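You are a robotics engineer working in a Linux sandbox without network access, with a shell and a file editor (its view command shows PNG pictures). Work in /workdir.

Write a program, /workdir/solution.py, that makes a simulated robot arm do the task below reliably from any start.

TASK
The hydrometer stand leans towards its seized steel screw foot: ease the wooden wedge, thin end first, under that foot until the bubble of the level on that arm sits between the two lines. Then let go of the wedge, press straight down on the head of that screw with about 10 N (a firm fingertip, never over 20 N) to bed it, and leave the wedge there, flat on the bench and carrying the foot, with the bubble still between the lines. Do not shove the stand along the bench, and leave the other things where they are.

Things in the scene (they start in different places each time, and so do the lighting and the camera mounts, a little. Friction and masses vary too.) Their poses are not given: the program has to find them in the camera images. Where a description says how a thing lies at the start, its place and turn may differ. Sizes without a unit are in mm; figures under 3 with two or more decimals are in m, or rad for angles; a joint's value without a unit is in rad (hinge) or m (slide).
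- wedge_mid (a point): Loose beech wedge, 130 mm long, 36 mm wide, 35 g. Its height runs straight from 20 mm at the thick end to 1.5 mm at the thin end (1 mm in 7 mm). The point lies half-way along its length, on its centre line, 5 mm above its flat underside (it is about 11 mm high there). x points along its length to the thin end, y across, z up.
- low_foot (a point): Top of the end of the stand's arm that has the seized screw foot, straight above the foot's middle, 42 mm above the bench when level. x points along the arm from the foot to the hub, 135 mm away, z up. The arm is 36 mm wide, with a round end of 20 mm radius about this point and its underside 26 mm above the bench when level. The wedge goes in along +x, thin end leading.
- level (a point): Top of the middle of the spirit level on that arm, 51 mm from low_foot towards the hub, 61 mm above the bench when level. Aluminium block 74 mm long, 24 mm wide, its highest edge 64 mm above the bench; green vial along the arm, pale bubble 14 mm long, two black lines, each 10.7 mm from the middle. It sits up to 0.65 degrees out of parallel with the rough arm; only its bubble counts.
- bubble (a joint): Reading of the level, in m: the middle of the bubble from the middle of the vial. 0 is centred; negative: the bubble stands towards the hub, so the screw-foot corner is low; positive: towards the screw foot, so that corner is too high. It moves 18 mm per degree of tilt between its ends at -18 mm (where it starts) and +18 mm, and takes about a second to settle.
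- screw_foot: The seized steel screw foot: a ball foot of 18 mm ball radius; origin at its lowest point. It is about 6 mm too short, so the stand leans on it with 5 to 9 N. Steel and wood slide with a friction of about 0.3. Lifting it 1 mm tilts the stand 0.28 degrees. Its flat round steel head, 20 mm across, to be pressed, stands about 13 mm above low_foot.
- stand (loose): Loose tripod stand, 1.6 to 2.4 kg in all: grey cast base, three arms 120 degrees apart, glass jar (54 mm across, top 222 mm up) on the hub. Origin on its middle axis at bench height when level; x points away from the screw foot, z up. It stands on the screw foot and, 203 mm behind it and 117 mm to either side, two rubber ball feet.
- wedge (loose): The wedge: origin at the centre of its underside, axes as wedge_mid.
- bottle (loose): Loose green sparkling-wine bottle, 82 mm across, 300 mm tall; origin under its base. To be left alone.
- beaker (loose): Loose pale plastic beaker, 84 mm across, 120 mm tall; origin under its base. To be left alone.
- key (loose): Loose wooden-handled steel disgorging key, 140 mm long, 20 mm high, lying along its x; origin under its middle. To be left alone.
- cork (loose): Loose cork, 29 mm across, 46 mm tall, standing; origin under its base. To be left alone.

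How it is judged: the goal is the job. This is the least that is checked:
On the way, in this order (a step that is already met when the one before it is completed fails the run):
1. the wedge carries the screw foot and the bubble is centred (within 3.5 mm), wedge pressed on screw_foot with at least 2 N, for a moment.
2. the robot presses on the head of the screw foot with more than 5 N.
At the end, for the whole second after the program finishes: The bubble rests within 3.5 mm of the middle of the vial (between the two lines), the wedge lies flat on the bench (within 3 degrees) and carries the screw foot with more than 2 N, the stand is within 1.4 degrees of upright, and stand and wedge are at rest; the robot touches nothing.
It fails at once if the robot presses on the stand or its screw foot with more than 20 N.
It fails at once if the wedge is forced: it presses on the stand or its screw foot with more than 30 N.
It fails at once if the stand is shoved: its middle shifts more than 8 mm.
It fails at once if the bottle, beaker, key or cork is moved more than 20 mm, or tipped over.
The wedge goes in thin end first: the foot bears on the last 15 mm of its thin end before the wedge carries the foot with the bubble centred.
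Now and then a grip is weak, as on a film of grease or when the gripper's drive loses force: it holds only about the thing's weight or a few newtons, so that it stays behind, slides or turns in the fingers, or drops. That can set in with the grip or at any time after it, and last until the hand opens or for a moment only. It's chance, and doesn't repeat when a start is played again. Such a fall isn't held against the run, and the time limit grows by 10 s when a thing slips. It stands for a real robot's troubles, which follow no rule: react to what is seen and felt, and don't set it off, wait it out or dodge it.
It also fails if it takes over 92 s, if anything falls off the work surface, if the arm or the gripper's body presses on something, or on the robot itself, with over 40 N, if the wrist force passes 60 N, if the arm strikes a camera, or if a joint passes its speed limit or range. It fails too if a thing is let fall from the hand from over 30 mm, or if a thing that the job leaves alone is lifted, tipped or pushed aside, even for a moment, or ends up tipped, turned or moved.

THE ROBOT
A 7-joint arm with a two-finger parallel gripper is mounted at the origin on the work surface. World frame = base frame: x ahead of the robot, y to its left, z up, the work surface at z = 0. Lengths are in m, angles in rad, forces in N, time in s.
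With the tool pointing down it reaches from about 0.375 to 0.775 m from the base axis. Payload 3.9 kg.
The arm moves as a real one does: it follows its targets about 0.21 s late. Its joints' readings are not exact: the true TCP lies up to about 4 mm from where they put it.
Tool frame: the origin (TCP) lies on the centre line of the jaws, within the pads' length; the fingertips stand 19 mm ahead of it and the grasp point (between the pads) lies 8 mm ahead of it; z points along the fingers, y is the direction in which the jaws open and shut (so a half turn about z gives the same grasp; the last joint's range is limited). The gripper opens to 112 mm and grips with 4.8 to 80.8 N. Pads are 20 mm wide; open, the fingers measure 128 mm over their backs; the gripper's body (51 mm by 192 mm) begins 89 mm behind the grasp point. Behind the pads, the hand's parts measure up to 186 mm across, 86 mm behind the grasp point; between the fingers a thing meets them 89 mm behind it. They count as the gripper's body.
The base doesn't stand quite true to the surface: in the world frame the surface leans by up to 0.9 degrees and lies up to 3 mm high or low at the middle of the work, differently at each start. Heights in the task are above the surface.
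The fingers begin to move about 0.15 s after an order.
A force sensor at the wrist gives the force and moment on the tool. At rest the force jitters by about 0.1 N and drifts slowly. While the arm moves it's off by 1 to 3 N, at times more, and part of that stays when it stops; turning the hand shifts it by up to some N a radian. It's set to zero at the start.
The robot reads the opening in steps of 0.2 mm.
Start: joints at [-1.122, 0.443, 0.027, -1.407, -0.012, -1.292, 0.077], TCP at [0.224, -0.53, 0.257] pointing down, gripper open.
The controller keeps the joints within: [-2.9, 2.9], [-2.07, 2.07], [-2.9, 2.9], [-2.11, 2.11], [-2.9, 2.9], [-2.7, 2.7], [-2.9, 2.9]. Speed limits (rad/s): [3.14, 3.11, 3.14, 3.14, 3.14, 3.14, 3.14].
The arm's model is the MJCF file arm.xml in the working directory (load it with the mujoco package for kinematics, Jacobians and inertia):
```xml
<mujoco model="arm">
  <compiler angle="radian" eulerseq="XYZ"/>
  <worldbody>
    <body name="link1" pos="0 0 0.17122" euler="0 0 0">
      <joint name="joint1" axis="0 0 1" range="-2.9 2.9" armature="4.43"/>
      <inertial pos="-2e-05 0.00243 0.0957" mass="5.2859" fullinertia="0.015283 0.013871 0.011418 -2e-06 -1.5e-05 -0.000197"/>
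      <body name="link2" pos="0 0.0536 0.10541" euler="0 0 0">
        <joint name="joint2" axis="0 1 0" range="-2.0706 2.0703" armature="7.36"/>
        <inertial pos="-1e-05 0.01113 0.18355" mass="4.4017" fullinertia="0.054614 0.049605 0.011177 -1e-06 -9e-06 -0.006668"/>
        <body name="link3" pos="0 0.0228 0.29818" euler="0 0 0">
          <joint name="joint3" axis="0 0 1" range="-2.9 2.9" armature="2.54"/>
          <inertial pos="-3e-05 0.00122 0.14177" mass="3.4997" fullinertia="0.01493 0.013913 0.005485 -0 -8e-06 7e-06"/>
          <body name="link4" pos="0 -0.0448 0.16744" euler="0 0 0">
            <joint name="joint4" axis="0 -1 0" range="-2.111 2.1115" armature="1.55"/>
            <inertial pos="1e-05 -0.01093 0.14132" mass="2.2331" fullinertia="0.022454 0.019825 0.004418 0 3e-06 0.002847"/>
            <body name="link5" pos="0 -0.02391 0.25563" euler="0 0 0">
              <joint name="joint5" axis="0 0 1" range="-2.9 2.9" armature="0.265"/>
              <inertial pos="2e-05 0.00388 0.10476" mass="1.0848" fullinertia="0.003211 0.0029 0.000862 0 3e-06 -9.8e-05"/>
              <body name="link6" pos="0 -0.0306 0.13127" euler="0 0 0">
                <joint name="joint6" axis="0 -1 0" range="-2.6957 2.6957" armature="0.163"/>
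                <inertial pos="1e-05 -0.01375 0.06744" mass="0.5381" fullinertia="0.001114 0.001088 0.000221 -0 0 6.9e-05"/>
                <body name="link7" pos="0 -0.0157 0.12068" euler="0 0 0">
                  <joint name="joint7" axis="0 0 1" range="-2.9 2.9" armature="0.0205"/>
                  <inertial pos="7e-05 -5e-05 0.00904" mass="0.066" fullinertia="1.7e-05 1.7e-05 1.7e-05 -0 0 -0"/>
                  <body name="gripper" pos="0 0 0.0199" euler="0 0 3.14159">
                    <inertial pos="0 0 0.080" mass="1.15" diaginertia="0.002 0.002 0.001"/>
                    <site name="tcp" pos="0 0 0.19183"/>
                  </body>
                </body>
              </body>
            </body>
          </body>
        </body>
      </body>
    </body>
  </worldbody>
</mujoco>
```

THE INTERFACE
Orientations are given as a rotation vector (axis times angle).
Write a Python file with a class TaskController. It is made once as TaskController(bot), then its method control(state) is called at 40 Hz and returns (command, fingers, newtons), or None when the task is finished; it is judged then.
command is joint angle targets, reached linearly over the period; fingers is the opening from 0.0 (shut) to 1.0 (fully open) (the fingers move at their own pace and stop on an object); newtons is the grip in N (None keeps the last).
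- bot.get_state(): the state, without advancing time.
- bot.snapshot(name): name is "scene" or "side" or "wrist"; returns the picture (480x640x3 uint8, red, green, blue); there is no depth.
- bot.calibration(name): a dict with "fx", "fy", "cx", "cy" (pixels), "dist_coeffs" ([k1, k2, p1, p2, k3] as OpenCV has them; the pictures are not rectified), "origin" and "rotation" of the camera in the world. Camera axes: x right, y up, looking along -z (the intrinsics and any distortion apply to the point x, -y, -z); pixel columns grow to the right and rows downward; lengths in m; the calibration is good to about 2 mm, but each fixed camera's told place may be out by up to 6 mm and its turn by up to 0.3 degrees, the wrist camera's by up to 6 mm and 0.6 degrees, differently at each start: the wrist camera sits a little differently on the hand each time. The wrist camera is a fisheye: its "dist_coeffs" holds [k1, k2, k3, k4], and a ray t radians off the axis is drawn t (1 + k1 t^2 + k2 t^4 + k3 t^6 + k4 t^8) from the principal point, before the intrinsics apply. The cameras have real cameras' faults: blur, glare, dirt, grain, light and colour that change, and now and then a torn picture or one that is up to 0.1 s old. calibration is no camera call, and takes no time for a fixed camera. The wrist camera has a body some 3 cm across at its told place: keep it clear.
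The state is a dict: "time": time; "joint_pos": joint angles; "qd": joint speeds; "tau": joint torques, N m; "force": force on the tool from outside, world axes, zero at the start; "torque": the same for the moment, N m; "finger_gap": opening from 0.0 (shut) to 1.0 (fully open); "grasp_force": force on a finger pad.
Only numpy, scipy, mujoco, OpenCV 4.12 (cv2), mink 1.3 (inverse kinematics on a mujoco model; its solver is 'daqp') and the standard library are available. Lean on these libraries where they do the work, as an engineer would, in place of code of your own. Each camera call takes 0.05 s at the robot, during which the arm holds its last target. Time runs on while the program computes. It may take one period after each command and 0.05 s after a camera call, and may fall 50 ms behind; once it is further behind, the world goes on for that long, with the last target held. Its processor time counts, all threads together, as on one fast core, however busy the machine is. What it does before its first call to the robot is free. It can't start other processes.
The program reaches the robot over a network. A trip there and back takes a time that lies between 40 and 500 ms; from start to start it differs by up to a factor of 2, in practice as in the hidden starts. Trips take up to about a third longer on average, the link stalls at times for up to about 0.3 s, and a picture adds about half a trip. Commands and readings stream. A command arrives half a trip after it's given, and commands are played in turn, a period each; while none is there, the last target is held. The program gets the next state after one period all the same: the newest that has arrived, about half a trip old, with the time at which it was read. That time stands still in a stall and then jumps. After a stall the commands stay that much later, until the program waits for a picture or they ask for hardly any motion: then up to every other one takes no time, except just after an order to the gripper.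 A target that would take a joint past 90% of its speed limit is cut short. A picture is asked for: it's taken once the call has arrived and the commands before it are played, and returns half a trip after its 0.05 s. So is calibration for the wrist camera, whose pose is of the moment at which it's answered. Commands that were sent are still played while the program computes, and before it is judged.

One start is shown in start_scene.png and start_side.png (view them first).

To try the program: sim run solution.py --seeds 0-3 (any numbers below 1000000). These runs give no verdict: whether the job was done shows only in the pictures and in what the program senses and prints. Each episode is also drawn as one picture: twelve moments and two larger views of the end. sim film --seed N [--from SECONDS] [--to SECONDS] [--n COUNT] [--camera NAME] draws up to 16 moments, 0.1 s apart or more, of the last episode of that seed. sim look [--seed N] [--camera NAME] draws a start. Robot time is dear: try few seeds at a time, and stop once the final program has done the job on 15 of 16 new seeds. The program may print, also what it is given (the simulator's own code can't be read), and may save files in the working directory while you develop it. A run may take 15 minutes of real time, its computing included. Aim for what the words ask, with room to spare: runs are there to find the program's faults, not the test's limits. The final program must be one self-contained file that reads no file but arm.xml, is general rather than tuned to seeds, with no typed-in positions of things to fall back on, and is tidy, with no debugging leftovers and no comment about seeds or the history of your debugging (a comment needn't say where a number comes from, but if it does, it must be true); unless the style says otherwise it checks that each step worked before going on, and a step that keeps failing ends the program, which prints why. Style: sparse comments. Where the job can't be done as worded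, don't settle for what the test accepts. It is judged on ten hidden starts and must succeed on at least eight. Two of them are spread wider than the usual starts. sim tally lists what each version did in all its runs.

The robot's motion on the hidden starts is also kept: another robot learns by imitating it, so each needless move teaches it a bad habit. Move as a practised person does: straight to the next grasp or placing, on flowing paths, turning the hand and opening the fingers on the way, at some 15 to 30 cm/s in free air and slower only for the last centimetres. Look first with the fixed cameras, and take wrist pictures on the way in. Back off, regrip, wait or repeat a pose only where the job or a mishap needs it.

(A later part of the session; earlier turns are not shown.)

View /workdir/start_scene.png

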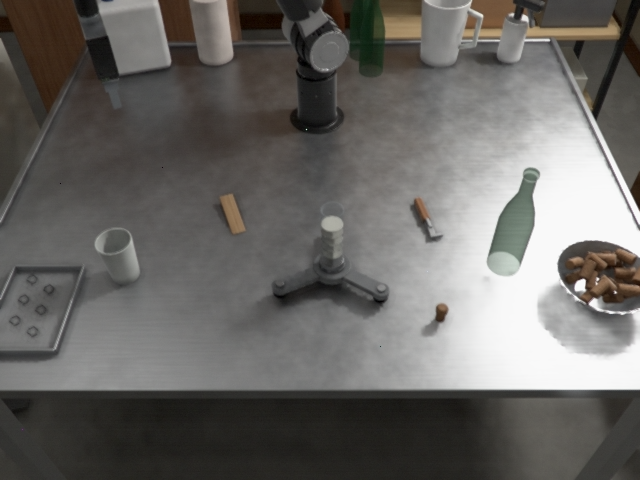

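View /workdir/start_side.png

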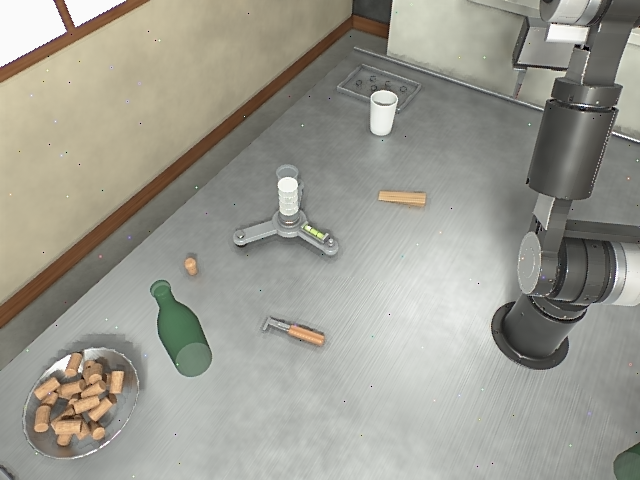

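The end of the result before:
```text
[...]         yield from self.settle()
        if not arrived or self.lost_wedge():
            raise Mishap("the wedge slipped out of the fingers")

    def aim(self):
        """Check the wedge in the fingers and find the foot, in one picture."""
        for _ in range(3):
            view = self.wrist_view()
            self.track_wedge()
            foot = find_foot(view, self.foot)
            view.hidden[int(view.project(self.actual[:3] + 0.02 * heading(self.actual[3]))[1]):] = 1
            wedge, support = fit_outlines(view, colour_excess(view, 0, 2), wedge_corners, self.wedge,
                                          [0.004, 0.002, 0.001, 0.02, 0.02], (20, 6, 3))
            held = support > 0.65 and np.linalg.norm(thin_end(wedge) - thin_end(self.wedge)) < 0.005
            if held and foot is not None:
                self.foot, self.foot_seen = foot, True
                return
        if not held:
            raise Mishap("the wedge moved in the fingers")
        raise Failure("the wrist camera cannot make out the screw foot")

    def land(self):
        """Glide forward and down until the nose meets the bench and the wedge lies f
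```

```bash
cd /workdir && sim look --seed 309 --camera scene; sim look --seed 309 --camera side; sim film --seed 309 --from 3 --to 7 --n 9 --camera side; sim film --seed 309 --from 3 --to 7 --n 9 --camera wrist; cat dbg_tail.py; cat replay.py; cat t10.py; ls
```

```text
picture: /workdir/pics/look_35.png
picture: /workdir/pics/look_36.png
picture: /workdir/pics/part_2_309.png
picture: /workdir/pics/part_3_309.png

import pickle as _pk, time as _tm, os as _os
class _Bot:
    def __init__(s,b,c): s.b=b;s.c=c
    def get_state(s): return s.b.get_state()
    def calibration(s,n):
        c=s.b.calibration(n);s.c._w(('cal',n,c));return c
    def snapshot(s,n):
        im=s.b.snapshot(n);c=s.c
        c._w(('pic',c._tag(),n,im if c._f.tell()<4e7 else im[:1,:1],{k:getattr(c,k,None) for k in('foot','wedge','mount','mount_axes')},s.b.get_state()));return im
_Base=TaskController
class TaskController(_Base):
    def __init__(s,bot):
        s._n=f'/workdir/runs/r{_tm.time_ns()}.pk';s._f=open(s._n,'wb',buffering=0);print(s._n);s._last='';s._seq=[]
        super().__init__(_Bot(bot,s))
    def _w(s,r): _pk.dump(r,s._f)
    def _inject(s,r,tag,t): return r
    def _tag(s): return s._last
    def control(s,st):
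        r=super().control(st)
        g=s.steps;names=[]
        while g is not None and getattr(g,'gi_frame',None): names.append(g.gi_code.co_name);g=g.gi_yieldfrom
        names=[n for n in names[1:] if n not in('follow','hold','slide','settle')]
        t=names[-1] if names else ''
        if t!=s._last: s._seq.append(f'{t}@{st["time"]:.1f}')
        if t!=s._last: s._t0=st['time']
        s._last=t
        if r is not None: r=s._inject(r,t,st['time']-s._t0)
        s._w(('log',t,st,s.pose.copy(),s.actual[:3].copy(),s.joints.copy()))
        if r is None: print(' '.join(s._seq));print('reads',getattr(s,'_r',''))
        return r
    def level_reading(s):
        r=super().level_reading();s._r=getattr(s,'_r','')+(f' {s.depth()*1e3:.1f}:'+('x' if r is None else f'{"" if r[1] else "<"}{r[0]*1e3:.1f}'));return r
    def aim(s):
        f=s.foot.copy();super().aim();s._f0=s.foot.copy();print('mount',(s.mount*1e3).round(1),'aim shift',((s.foot-f)*1e3).round(1),'foot',s.foot.round(3),'posture',s.pose[4:].round(2))
    def lie_flat(s):
        z=s.foot[2];super().lie_flat();print('bench',round(z*1e3,1),'->',round(s.foot[2]*1e3,1))
    def press(s,floor):
        z=floor;t=None;pk=0
        for _ in super().press(floor):
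            pk=max(pk,s.felt()[2])
            if t is None and s.felt()[2]>1.5: t=s.actual[2];off=turn(s.foot[3]).T@(s.actual[:3]-s.foot[:3])
            yield
        print('head err',round((t-z)*1e3,1),'off',(off[:2]*1e3).round(1),'press',round(pk,1),'stand moved',(turn(s.foot[3]).T@(s.foot[:3]-s._f0[:3])*1e3)[:2].round(1))
from view import *
import solution as S
np.set_printoptions(precision=1,suppress=True,linewidth=170)
A=Arm()
def wv(p,C):
    tag,n,im,k,st=p;tcp,ax=A.forward(st['joint_pos']);return View(im,C['wrist'],tcp+ax@k['mount'],ax@k['mount_axes'],True)
if __name__=='__main__':
  for f in sorted(glob.glob('runs/*'))[int(sys.argv[1]):]:
    L,P,C=loadrun(f);W=[p for p in P if p[1]=='wrist'][1:]
    print(f,'wedge shift',(L and (np.array([l[2] for l in L if l[0]=='carry'][0])[:2]+.015*heading(W[0][3]['wedge'][3])[:2]-W[0][3]['wedge'][:2])*1e3),'foot shift',(W[2][3]['foot']-W[1][3]['foot'])*1e3)
    f0=W[2][3]['foot']
    for p in W[2:18]:
        k=p[3];h=heading(k['wedge'][3]);dep=(thin_end(k['wedge'])-k['foot'][:3])@h
        r=read_level(wv(p,C),k['foot'],WEDGE_THIN+SLOPE*dep)
        print(f"  {p[4]['time']:.2f} {(A.pose(p[4]['joint_pos'])[:3]-f0[:3])@h*1e3+80:.1f}",r and (round(r[0]*1e3,1),r[1],(r[2]-f0)*1e3))
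from replay import *
import collections,time
rng=np.random.default_rng(1);D=pickle.load(open(sorted(glob.glob('data/p*'))[0],'rb'));res=collections.Counter();worst=np.zeros(3)
for i in range(150):
    c=TaskController(None);c.take_in(D['st']);c.pose=c.actual.copy();c.joints=D['st']['joint_pos'].copy();c.bystanders=np.zeros((0,3))
    yaw=rng.uniform(-.8,.8);hub=np.array([rng.uniform(.56,.75),rng.uniform(-.2,.2),0]);c.foot=np.r_[hub-.135*heading(yaw),yaw]
    c.wedge=np.array([rng.uniform(.37,.61),rng.choice([-1,1])*rng.uniform(.13,.39),0,rng.uniform(-1,1),0])
    if clearances([c.grip_pose(.08,0)],hand_spheres(.036,.08)[-16:],c.obstacles())[0]<0: continue
    try: g=c.choose_grip()
    except Failure as e: res[str(e)]+=1;print('fail',c.foot*1e3,c.wedge*1e3);continue
    gp=c.grip_pose(*g);Q=[];E=[]
    def rec(gen):
        for _ in gen: Q.append(c.joints.copy());p=c.arm.pose(c.joints);E.append((np.linalg.norm(p[:3]-c.pose[:3])*1e3,abs(p[4]-c.pose[4])*57))
    c.settle=lambda *a:iter(())
    try: rec(c.hover_over(gp))
    except Failure as e: res['hover']+=1;continue
    rec(c.follow(curve(c.pose,gp),.09));path=c.carry_path(c.pose,g[0]);rec(c.follow(path,.2))
    m=np.r_[np.max(E,0),np.abs(np.diff(Q,axis=0)).max()*40];worst=np.maximum(worst,m)
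    if m[0]>1 or m[2]>1.6: print('track',m,c.foot*1e3,c.wedge*1e3,g)
    res[(g[0],g[1],bool(path[:,2].max()>.05))]+=1
print(res,worst)
arm.xml
data
dbg.py
dbg_after.py
dbg_drop.py
dbg_over.py
dbg_push0.py
dbg_push1.py
dbg_stay.py
dbg_tail.py
ex1.py
ex1_tail.py
inj.py
l1
l2
l3
l4
ld.py
lk
mont.py
mont2.py
pics
probe.py
reach.py
replay.py
runs
sol_t.py
solution.py
start_scene.png
start_side.png
t1.py
t10.py
t11.py
t12.py
t13.py
t14.py
t2.py
t3.py
t4.py
t5.py
t6.py
t7.py
t8.py
t9.py
touch_tail.py
v1.py
v2.py
v3.py
v4.py
v_a.py
v_b.py
v_c.py
v_d.py
v_e.py
view.py
vis.py
```

View /workdir/pics/look_35.png

View /workdir/pics/look_36.png

View /workdir/pics/part_3_309.png

```bash
cd /workdir && sed -n 75,300p solution.py; cat probe.py view.py
```

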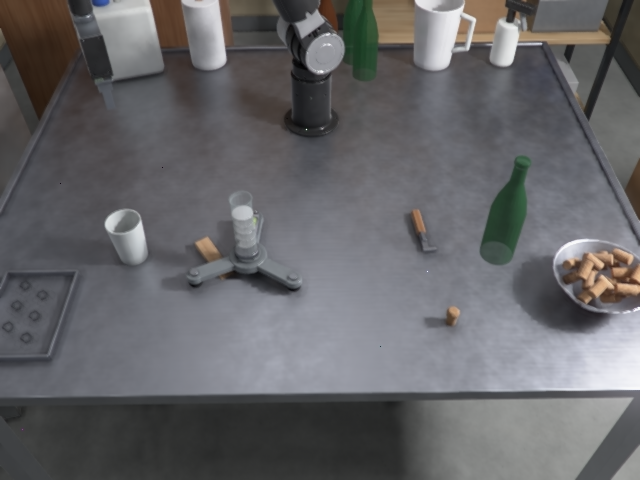

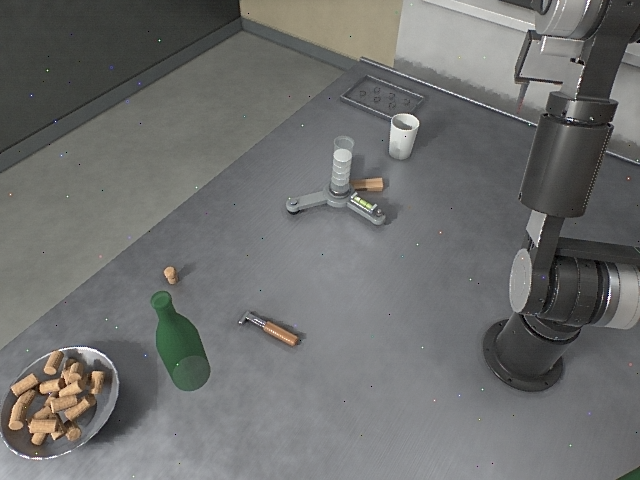

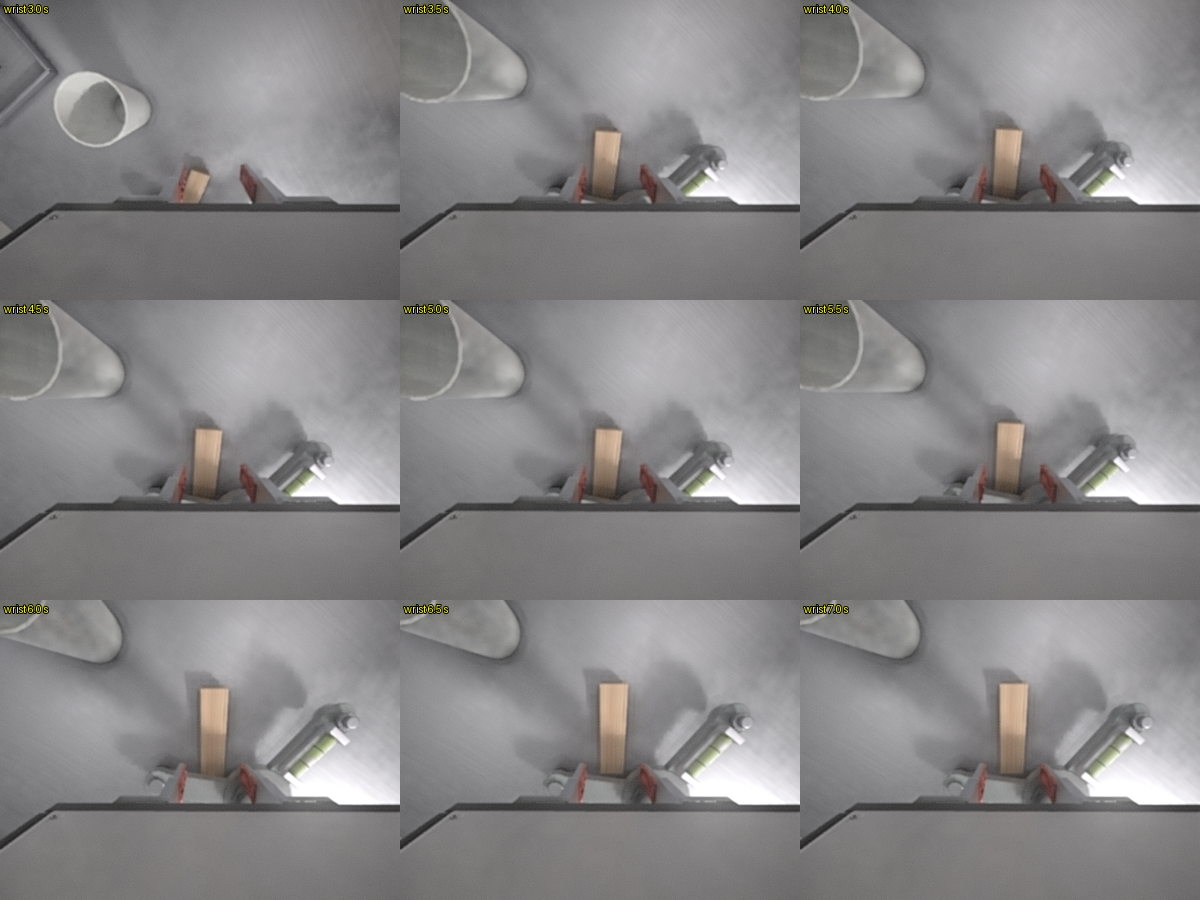

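```text


def wrap(angle):
    return (angle + np.pi) % (2 * np.pi) - np.pi


def shifted(pose, offset):
    return np.r_[pose[:3] + offset, pose[3:]]


def ramp(values, low, high):
    return np.clip((values - low) / (high - low), 0, 1)


# ---------------------------------------------------------------- seeing

class View:
    """A picture, with the light's tint taken out, and the camera that took it."""

    def __init__(self, image, lens, origin, axes, fisheye=False):
        colours = image[:360:8, ::8].reshape(-1, 3) + np.float32(1)
        tint = np.median(colours / colours.mean(1, keepdims=True), 0)
        self.image = cv2.medianBlur(image, 3) / tint
        self.lens, self.origin, self.axes, self.fisheye = lens, np.array(origin), axes, fisheye
        self.hidden = np.zeros(image.shape[:2], np.uint8)

    def project(self, points):
        v = (points - self.origin) @ (self.axes * [1, -1, -1])
        if self.fisheye:
            r = np.hypot(v[..., 0], v[..., 1]) + 1e-12
            t = np.arctan2(r, v[..., 2])
            scale = t * np.polyval([*self.lens["dist_coeffs"][3::-1], 1], t * t) / r
        else:
            scale = 1 / v[..., 2]
        lens = self.lens
        return v[..., :2] * scale[..., None] * [lens["fx"], lens["fy"]] + [lens["cx"], lens["cy"]]

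    def hide(self, corners):
        hull = cv2.convexHull(np.rint(self.project(corners)).astype(np.int32))
        cv2.fillConvexPoly(self.hidden, hull, 1)

    def shows(self, pixels):
        return cv2.remap(self.hidden, pixels.astype(np.float32), None, cv2.INTER_NEAREST, borderValue=1) == 0

    def plan(self, grid):
        """The colours at a grid of points, and which of them are in sight."""
        pixels = self.project(grid).astype(np.float32)
        return cv2.remap(self.image, pixels, None, cv2.INTER_LINEAR, borderMode=cv2.BORDER_REPLICATE), self.shows(pixels)


def plan_grid(xs, ys, z):
    x, y = np.meshgrid(xs, ys, indexing="ij")
    return np.stack([x, y, np.full_like(x, z)], -1)


def box(xs, ys, zs):
    return np.array(list(product(xs, ys, zs)))


def colour_excess(view, first, second):
    """One channel less another, as a share of the brightness; close up, of the brightness round about."""
    image = cv2.GaussianBlur(view.image, (0, 0), 0.8)
    brightness = image @ np.full(3, 1 / 3, np.float32)
    if view.fisheye:
        brightness = cv2.blur(brightness, (61, 61))
    return (image[..., first] - image[..., second]) / (brightness + 20)


def fit_outlines(view, layer, bodies, guess, slack, reaches):
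    """Fit the outlines of the convex bodies(terms) to the layer's edges; slack is each term's likely error.

    Returns the terms and the share of the outline that found its edge.
    """
    guess, slack = np.array(guess, float), np.array(slack)
    step = np.zeros(len(guess))
    for reach in reaches:
        corners = bodies(guess + step * slack)
        pixels = view.project(corners).reshape(-1, 2)
        unit, mix, normals = np.eye(len(pixels)), [], []
        for first in range(0, len(pixels), 8):
            hull = first + cv2.convexHull(pixels[first:first + 8].astype(np.float32), returnPoints=False).ravel()
            for a, b in zip(hull, np.roll(hull, -1)):
                edge = pixels[b] - pixels[a]
                length = np.linalg.norm(edge)
                for t in np.linspace(0.12, 0.88, min(int(length / 2.5), 24)):
                    mix.append((1 - t) * unit[a] + t * unit[b])
                    normals.append([edge[1] / length, -edge[0] / length])
        mix, normals = np.array(mix), np.array(normals)
        at = view.project(mix @ corners.reshape(-1, 3))
        offsets = np.arange(-reach - 1, reach + 1.01, 0.25)
        probes = (at[:, None] + offsets[:, None] * normals[:, None]).astype(np.float32)
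        profile = cv2.remap(layer, probes, None, cv2.INTER_CUBIC, borderMode=cv2.BORDER_REPLICATE)
        drop = profile[:, :-8] - profile[:, 8:]
        usable = view.shows(probes).all(1)
        found = usable & (drop.max(1) > 0.03)
        if found.sum() < 12:
            return guess, 0.0
        edges = at + offsets[4:-4][drop.argmax(1), None] * normals

        def misfit(trial):
            points = view.project(mix @ bodies(guess + trial * slack).reshape(-1, 3))
            return np.r_[((points - edges) * normals).sum(1)[found], trial]

        fit = least_squares(misfit, step, loss="soft_l1", f_scale=0.7, max_nfev=8)
        step = fit.x
    gaps = np.abs(fit.fun[:-len(guess)])
    return guess + step * slack, (gaps < 2).sum() / usable.sum()


def mount_error(view, gap):
    """How far the wrist camera sits from its told place, by the red pads; the view is in the tool's frame."""
    pads = np.array([box(PAD_X, side * (gap / 2 + np.array(PAD_DEPTH)), PAD_Z) for side in (-1, 1)])
    rough, _ = fit_outlines(view, colour_excess(view, 0, 1), lambda error: pads - error, np.zeros(3), [0.003] * 3, (20, 7))
    for side in (-1, 1):
        view.hide(box((-0.02, 0.02), (side * gap / 2, side * (gap / 2 + 0.01)), (-0.038, -0.06)) - rough)
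    green = cv2.GaussianBlur(view.image[..., 1], (0, 0), 0.7)
    darkness = -green / (cv2.blur(green, (41, 41)) + 10)
    return fit_outlines(view, darkness, lambda error: pads - error, rough, [0.01] * 3, (4, 3, 2))


def wedge_corners(pose):
    half, side = WEDGE_LENGTH / 2, WEDGE_WIDTH / 2
    profile = [(-half, 0), (-half, WEDGE_THICK), (half, WEDGE_THIN), (half, 0)]
    return np.array([(a, b, c) for a, c in profile for b in (-side, side)]) @ turn(pose[3], pose[4]).T + pose[:3]


def thin_end(wedge):
    return wedge[:3] + turn(wedge[3], wedge[4])[:, 0] * WEDGE_LENGTH / 2


def woodiness(view, grid):
    """1 where a plan view is wood-coloured, 0 where it is not; and what is in sight."""
    plan, seen = view.plan(grid)
    if view.fisheye:
        tint = np.median(plan[seen] + 4, 0)
    else:
        small = cv2.medianBlur(cv2.convertScaleAbs(plan[::3, ::3], alpha=0.8), 21)
        tint = cv2.resize(cv2.blur(small + np.float32(4), (5, 5)), plan.shape[1::-1])
    plan = cv2.GaussianBlur(plan, (0, 0), 0.7) * tint.mean(-1, keepdims=True) / tint
    r, g, b = np.moveaxis(plan / (plan.mean(2, keepdims=True) + 10), -1, 0)
    low = 0.1 if view.fisheye else 0.04
    return ramp(r - b, low, low + 0.08) * (r > g - 0.04) * (r - g < 3 * (g - b)), seen


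def match_wedge(wood, seen, step, yaws):
    """For each yaw and cell, how well a wedge there covers the wood and is ringed by bare bench."""
    x, y, _ = np.moveaxis(plan_grid(*[np.arange(-22, 23) * step] * 2, 0), -1, 0)
    evidence = ((wood - 0.4) * seen).astype(np.float32)
    scores = []
    for yaw in yaws:
        along, across = x * np.cos(yaw) + y * np.sin(yaw), y * np.cos(yaw) - x * np.sin(yaw)
        outside = np.maximum(np.abs(along) - WEDGE_LENGTH / 2, np.abs(across) - WEDGE_WIDTH / 2)
        body, ring = ramp(-outside, -step / 2, step / 2), (outside > 0.01) & (outside < 0.022)
        kernel = body / body.sum() / 0.6 - 0.5 * ring / ring.sum()
        scores.append(cv2.filter2D(evidence, -1, kernel.astype(np.float32), borderType=cv2.BORDER_CONSTANT))
    return np.array(scores)


def find_wedge(views, grid, least):
    """For both ways round, each view's (pose, support, unlikeness) of the wedge; None if it is not in the grid."""
    yaws = np.radians(np.arange(0, 180, 7.5))
    step = grid[1, 0, 0] - grid[0, 0, 0]
    scores = [match_wedge(*woodiness(view, grid), step, yaws) for view in views]
    k, cells, score = joint_peak(scores, 2)
    if score < least:
        return None
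    ways = [[], []]
    for view, cell in zip(views, cells):
        layer = colour_excess(view, 0, 2)
        slack = [0.02, 0.02, 0.008 if view.fisheye else 1e-4, 0.2, 0.003]
        for way, yaw in zip(ways, (yaws[k], yaws[k] - np.pi)):
            guess = [*(grid[cell] - 0.008 * UP), yaw, 0]
            pose, support = fit_outlines(view, layer, wedge_corners, guess, slack, (16, 6, 3) if view.fisheye else (4, 2.5))
            way.append((pose, support, unlikeness(view, layer, wedge_corners(pose))))
    return ways


def unlikeness(view, layer, corners):
    """How little a body's silhouette correlates with the layer: 0 is a perfect match."""
    hull = cv2.convexHull(np.rint(view.project(corners) * 16).astype(np.int32))
    shape = cv2.fillConvexPoly(np.zeros(layer.shape, np.uint8), hull, 255, cv2.LINE_AA, 4)
    near = (cv2.dilate(shape, np.ones((11, 11), np.uint8)) > 0) & (view.hidden == 0)
    inside = layer[near & (shape > 200)]
    if len(inside) < 20:
        return 1.0
    return 1 - np.corrcoef(cv2.GaussianBlur(shape, (0, 0), 1)[near], np.clip(layer[near], 0, max(np.median(inside), 0.02)))[0, 1]


def joint_peak(scores, slack):
    """Best yaw, each view's best cell and their mean score, where the views may disagree by slack cells."""
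    window = np.ones((2 * slack + 1,) * 2, np.uint8)
    both = np.array([sum(cv2.dilate(score[k], window) for score in scores) for k in range(len(scores[0]))])
    k, i, j = np.unravel_index(both.argmax(), both.shape)
    top, left = max(i - slack, 0), max(j - slack, 0)
    near = [score[k, top:i + slack + 1, left:j + slack + 1] for score in scores]
    cells = [tuple(np.add(np.unravel_index(part.argmax(), part.shape), (top, left))) for part in near]
    return k, cells, both.max() / len(scores)


def straight(start, end, count):
    along = np.subtract(end, start) / np.linalg.norm(np.subtract(end, start))
    return np.c_[np.linspace(start, end, count), np.tile(np.cross(along, UP), (count, 1))]


def arc(centre, radius, first, last, count):
    normals = np.array([heading(angle) for angle in np.linspace(first, last, count)])
    return np.c_[centre + radius * normals, normals]


def turned(outline, yaw):
    return (outline.reshape(-1, 3) @ turn(yaw).T).reshape(-1, 6)


def edge_field(view, grid, blur):
    """Edge directions in a plan view as doubled-angle complex numbers, strong and faint edges made alike."""
    plan, seen = view.plan(grid)
    grey = cv2.GaussianBlur(np.log(plan.mean(2) + 15), (0, 0), blur)
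    slope = cv2.Sobel(grey, cv2.CV_32F, 0, 1) + 1j * cv2.Sobel(grey, cv2.CV_32F, 1, 0)
    power = np.abs(slope) ** 2
    return seen * slope ** 2 / (power + 6 * np.median(power) + 1e-3)


def outline_spectrum(outline, step, shape):
    stencil = np.zeros(shape, np.complex64)
    np.add.at(stencil, tuple(np.rint(outline[:, :2] / step).astype(int).T), (outline[:, 3] + 1j * outline[:, 4]) ** 2)
    return np.conj(fft.fft2(stencil / len(outline)))
import numpy as np, pickle, time, os
class TaskController:
    def __init__(s, bot):
        s.bot=bot
    def control(s, st):
        b=s.bot; d={'st':st}
        t=[b.get_state()['time']]
        for n in ['scene','side','wrist']:
            d[n]=b.snapshot(n); t.append(b.get_state()['time']); d[n+'_c']=b.calibration(n); t.append(b.get_state()['time'])
        k=len([f for f in os.listdir('/workdir/data') if f.startswith('p')])
        print(k,np.round(t,3))
        if k==0: print(st,[d[n+'_c'] for n in ['scene','side','wrist']])
        pickle.dump(d,open(f'/workdir/data/p{time.time_ns()}.pk','wb'))
        return None
import sys
from ld import *
from solution import *
def loadrun(f):
    L=[];P=[];C={}
    with open(f,'rb') as h:
        while 1:
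            try:r=pickle.load(h)
            except Exception:break
            if r[0]=='cal':C[r[1]]=r[2]
            elif r[0]=='log':L.append(r[1:])
            else:
                r=list(r[1:])
                if r[2].ndim==1: r[2]=cv2.imdecode(r[2],1)
                P.append(r)
    return L,P,C
if __name__=='__main__':
    f=sys.argv[1];f=sorted(glob.glob('runs/*'))[int(f)] if len(f)<4 else glob.glob('runs/*'+f+'*')[0]
    L,P,C=loadrun(f)
    t0,t1=(float(sys.argv[2]),float(sys.argv[3])) if len(sys.argv)>2 else (0,99)
    L=[l for l in L if t0<l[1]['time']<t1]
    t=np.array([l[1]['time'] for l in L]);c=np.array([l[2] for l in L]);p=np.array([l[3] for l in L])
    sp=np.r_[0,np.linalg.norm(np.diff(c[:,:3],axis=0),axis=1)*4000]
    zm=p[:,2].min()*1e3
    plot(t,[('F',[l[1]['force'] for l in L]),('speed cm/s',sp),('err',np.clip((p-c[:,:3])*1e3,-4,4)),('z',np.clip(np.c_[c[:,2],p[:,2]]*1e3,zm-2,zm+18)),('xyz',p*1e3-p[-1]*1e3),('gap',[[l[1]['finger_gap']*112,l[1]['grasp_force']] for l in L])],[l[0] for l in L],'pics/o.png',H=190)
    W=[cv2.putText(x[2][:420,190:490].copy(),f"{x[4]['time']:.1f}",(2,14),0,.5,(255,255,0)) for x in P if x[1]=='wrist' and t0<x[4]['time']<t1][:21];W+=[W[0]*0]*(-len(W)%7)
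    cv2.imwrite('pics/c.png',np.vstack([np.hstack(W[i:i+7]) for i in range(0,len(W),7)])[...,::-1])
```

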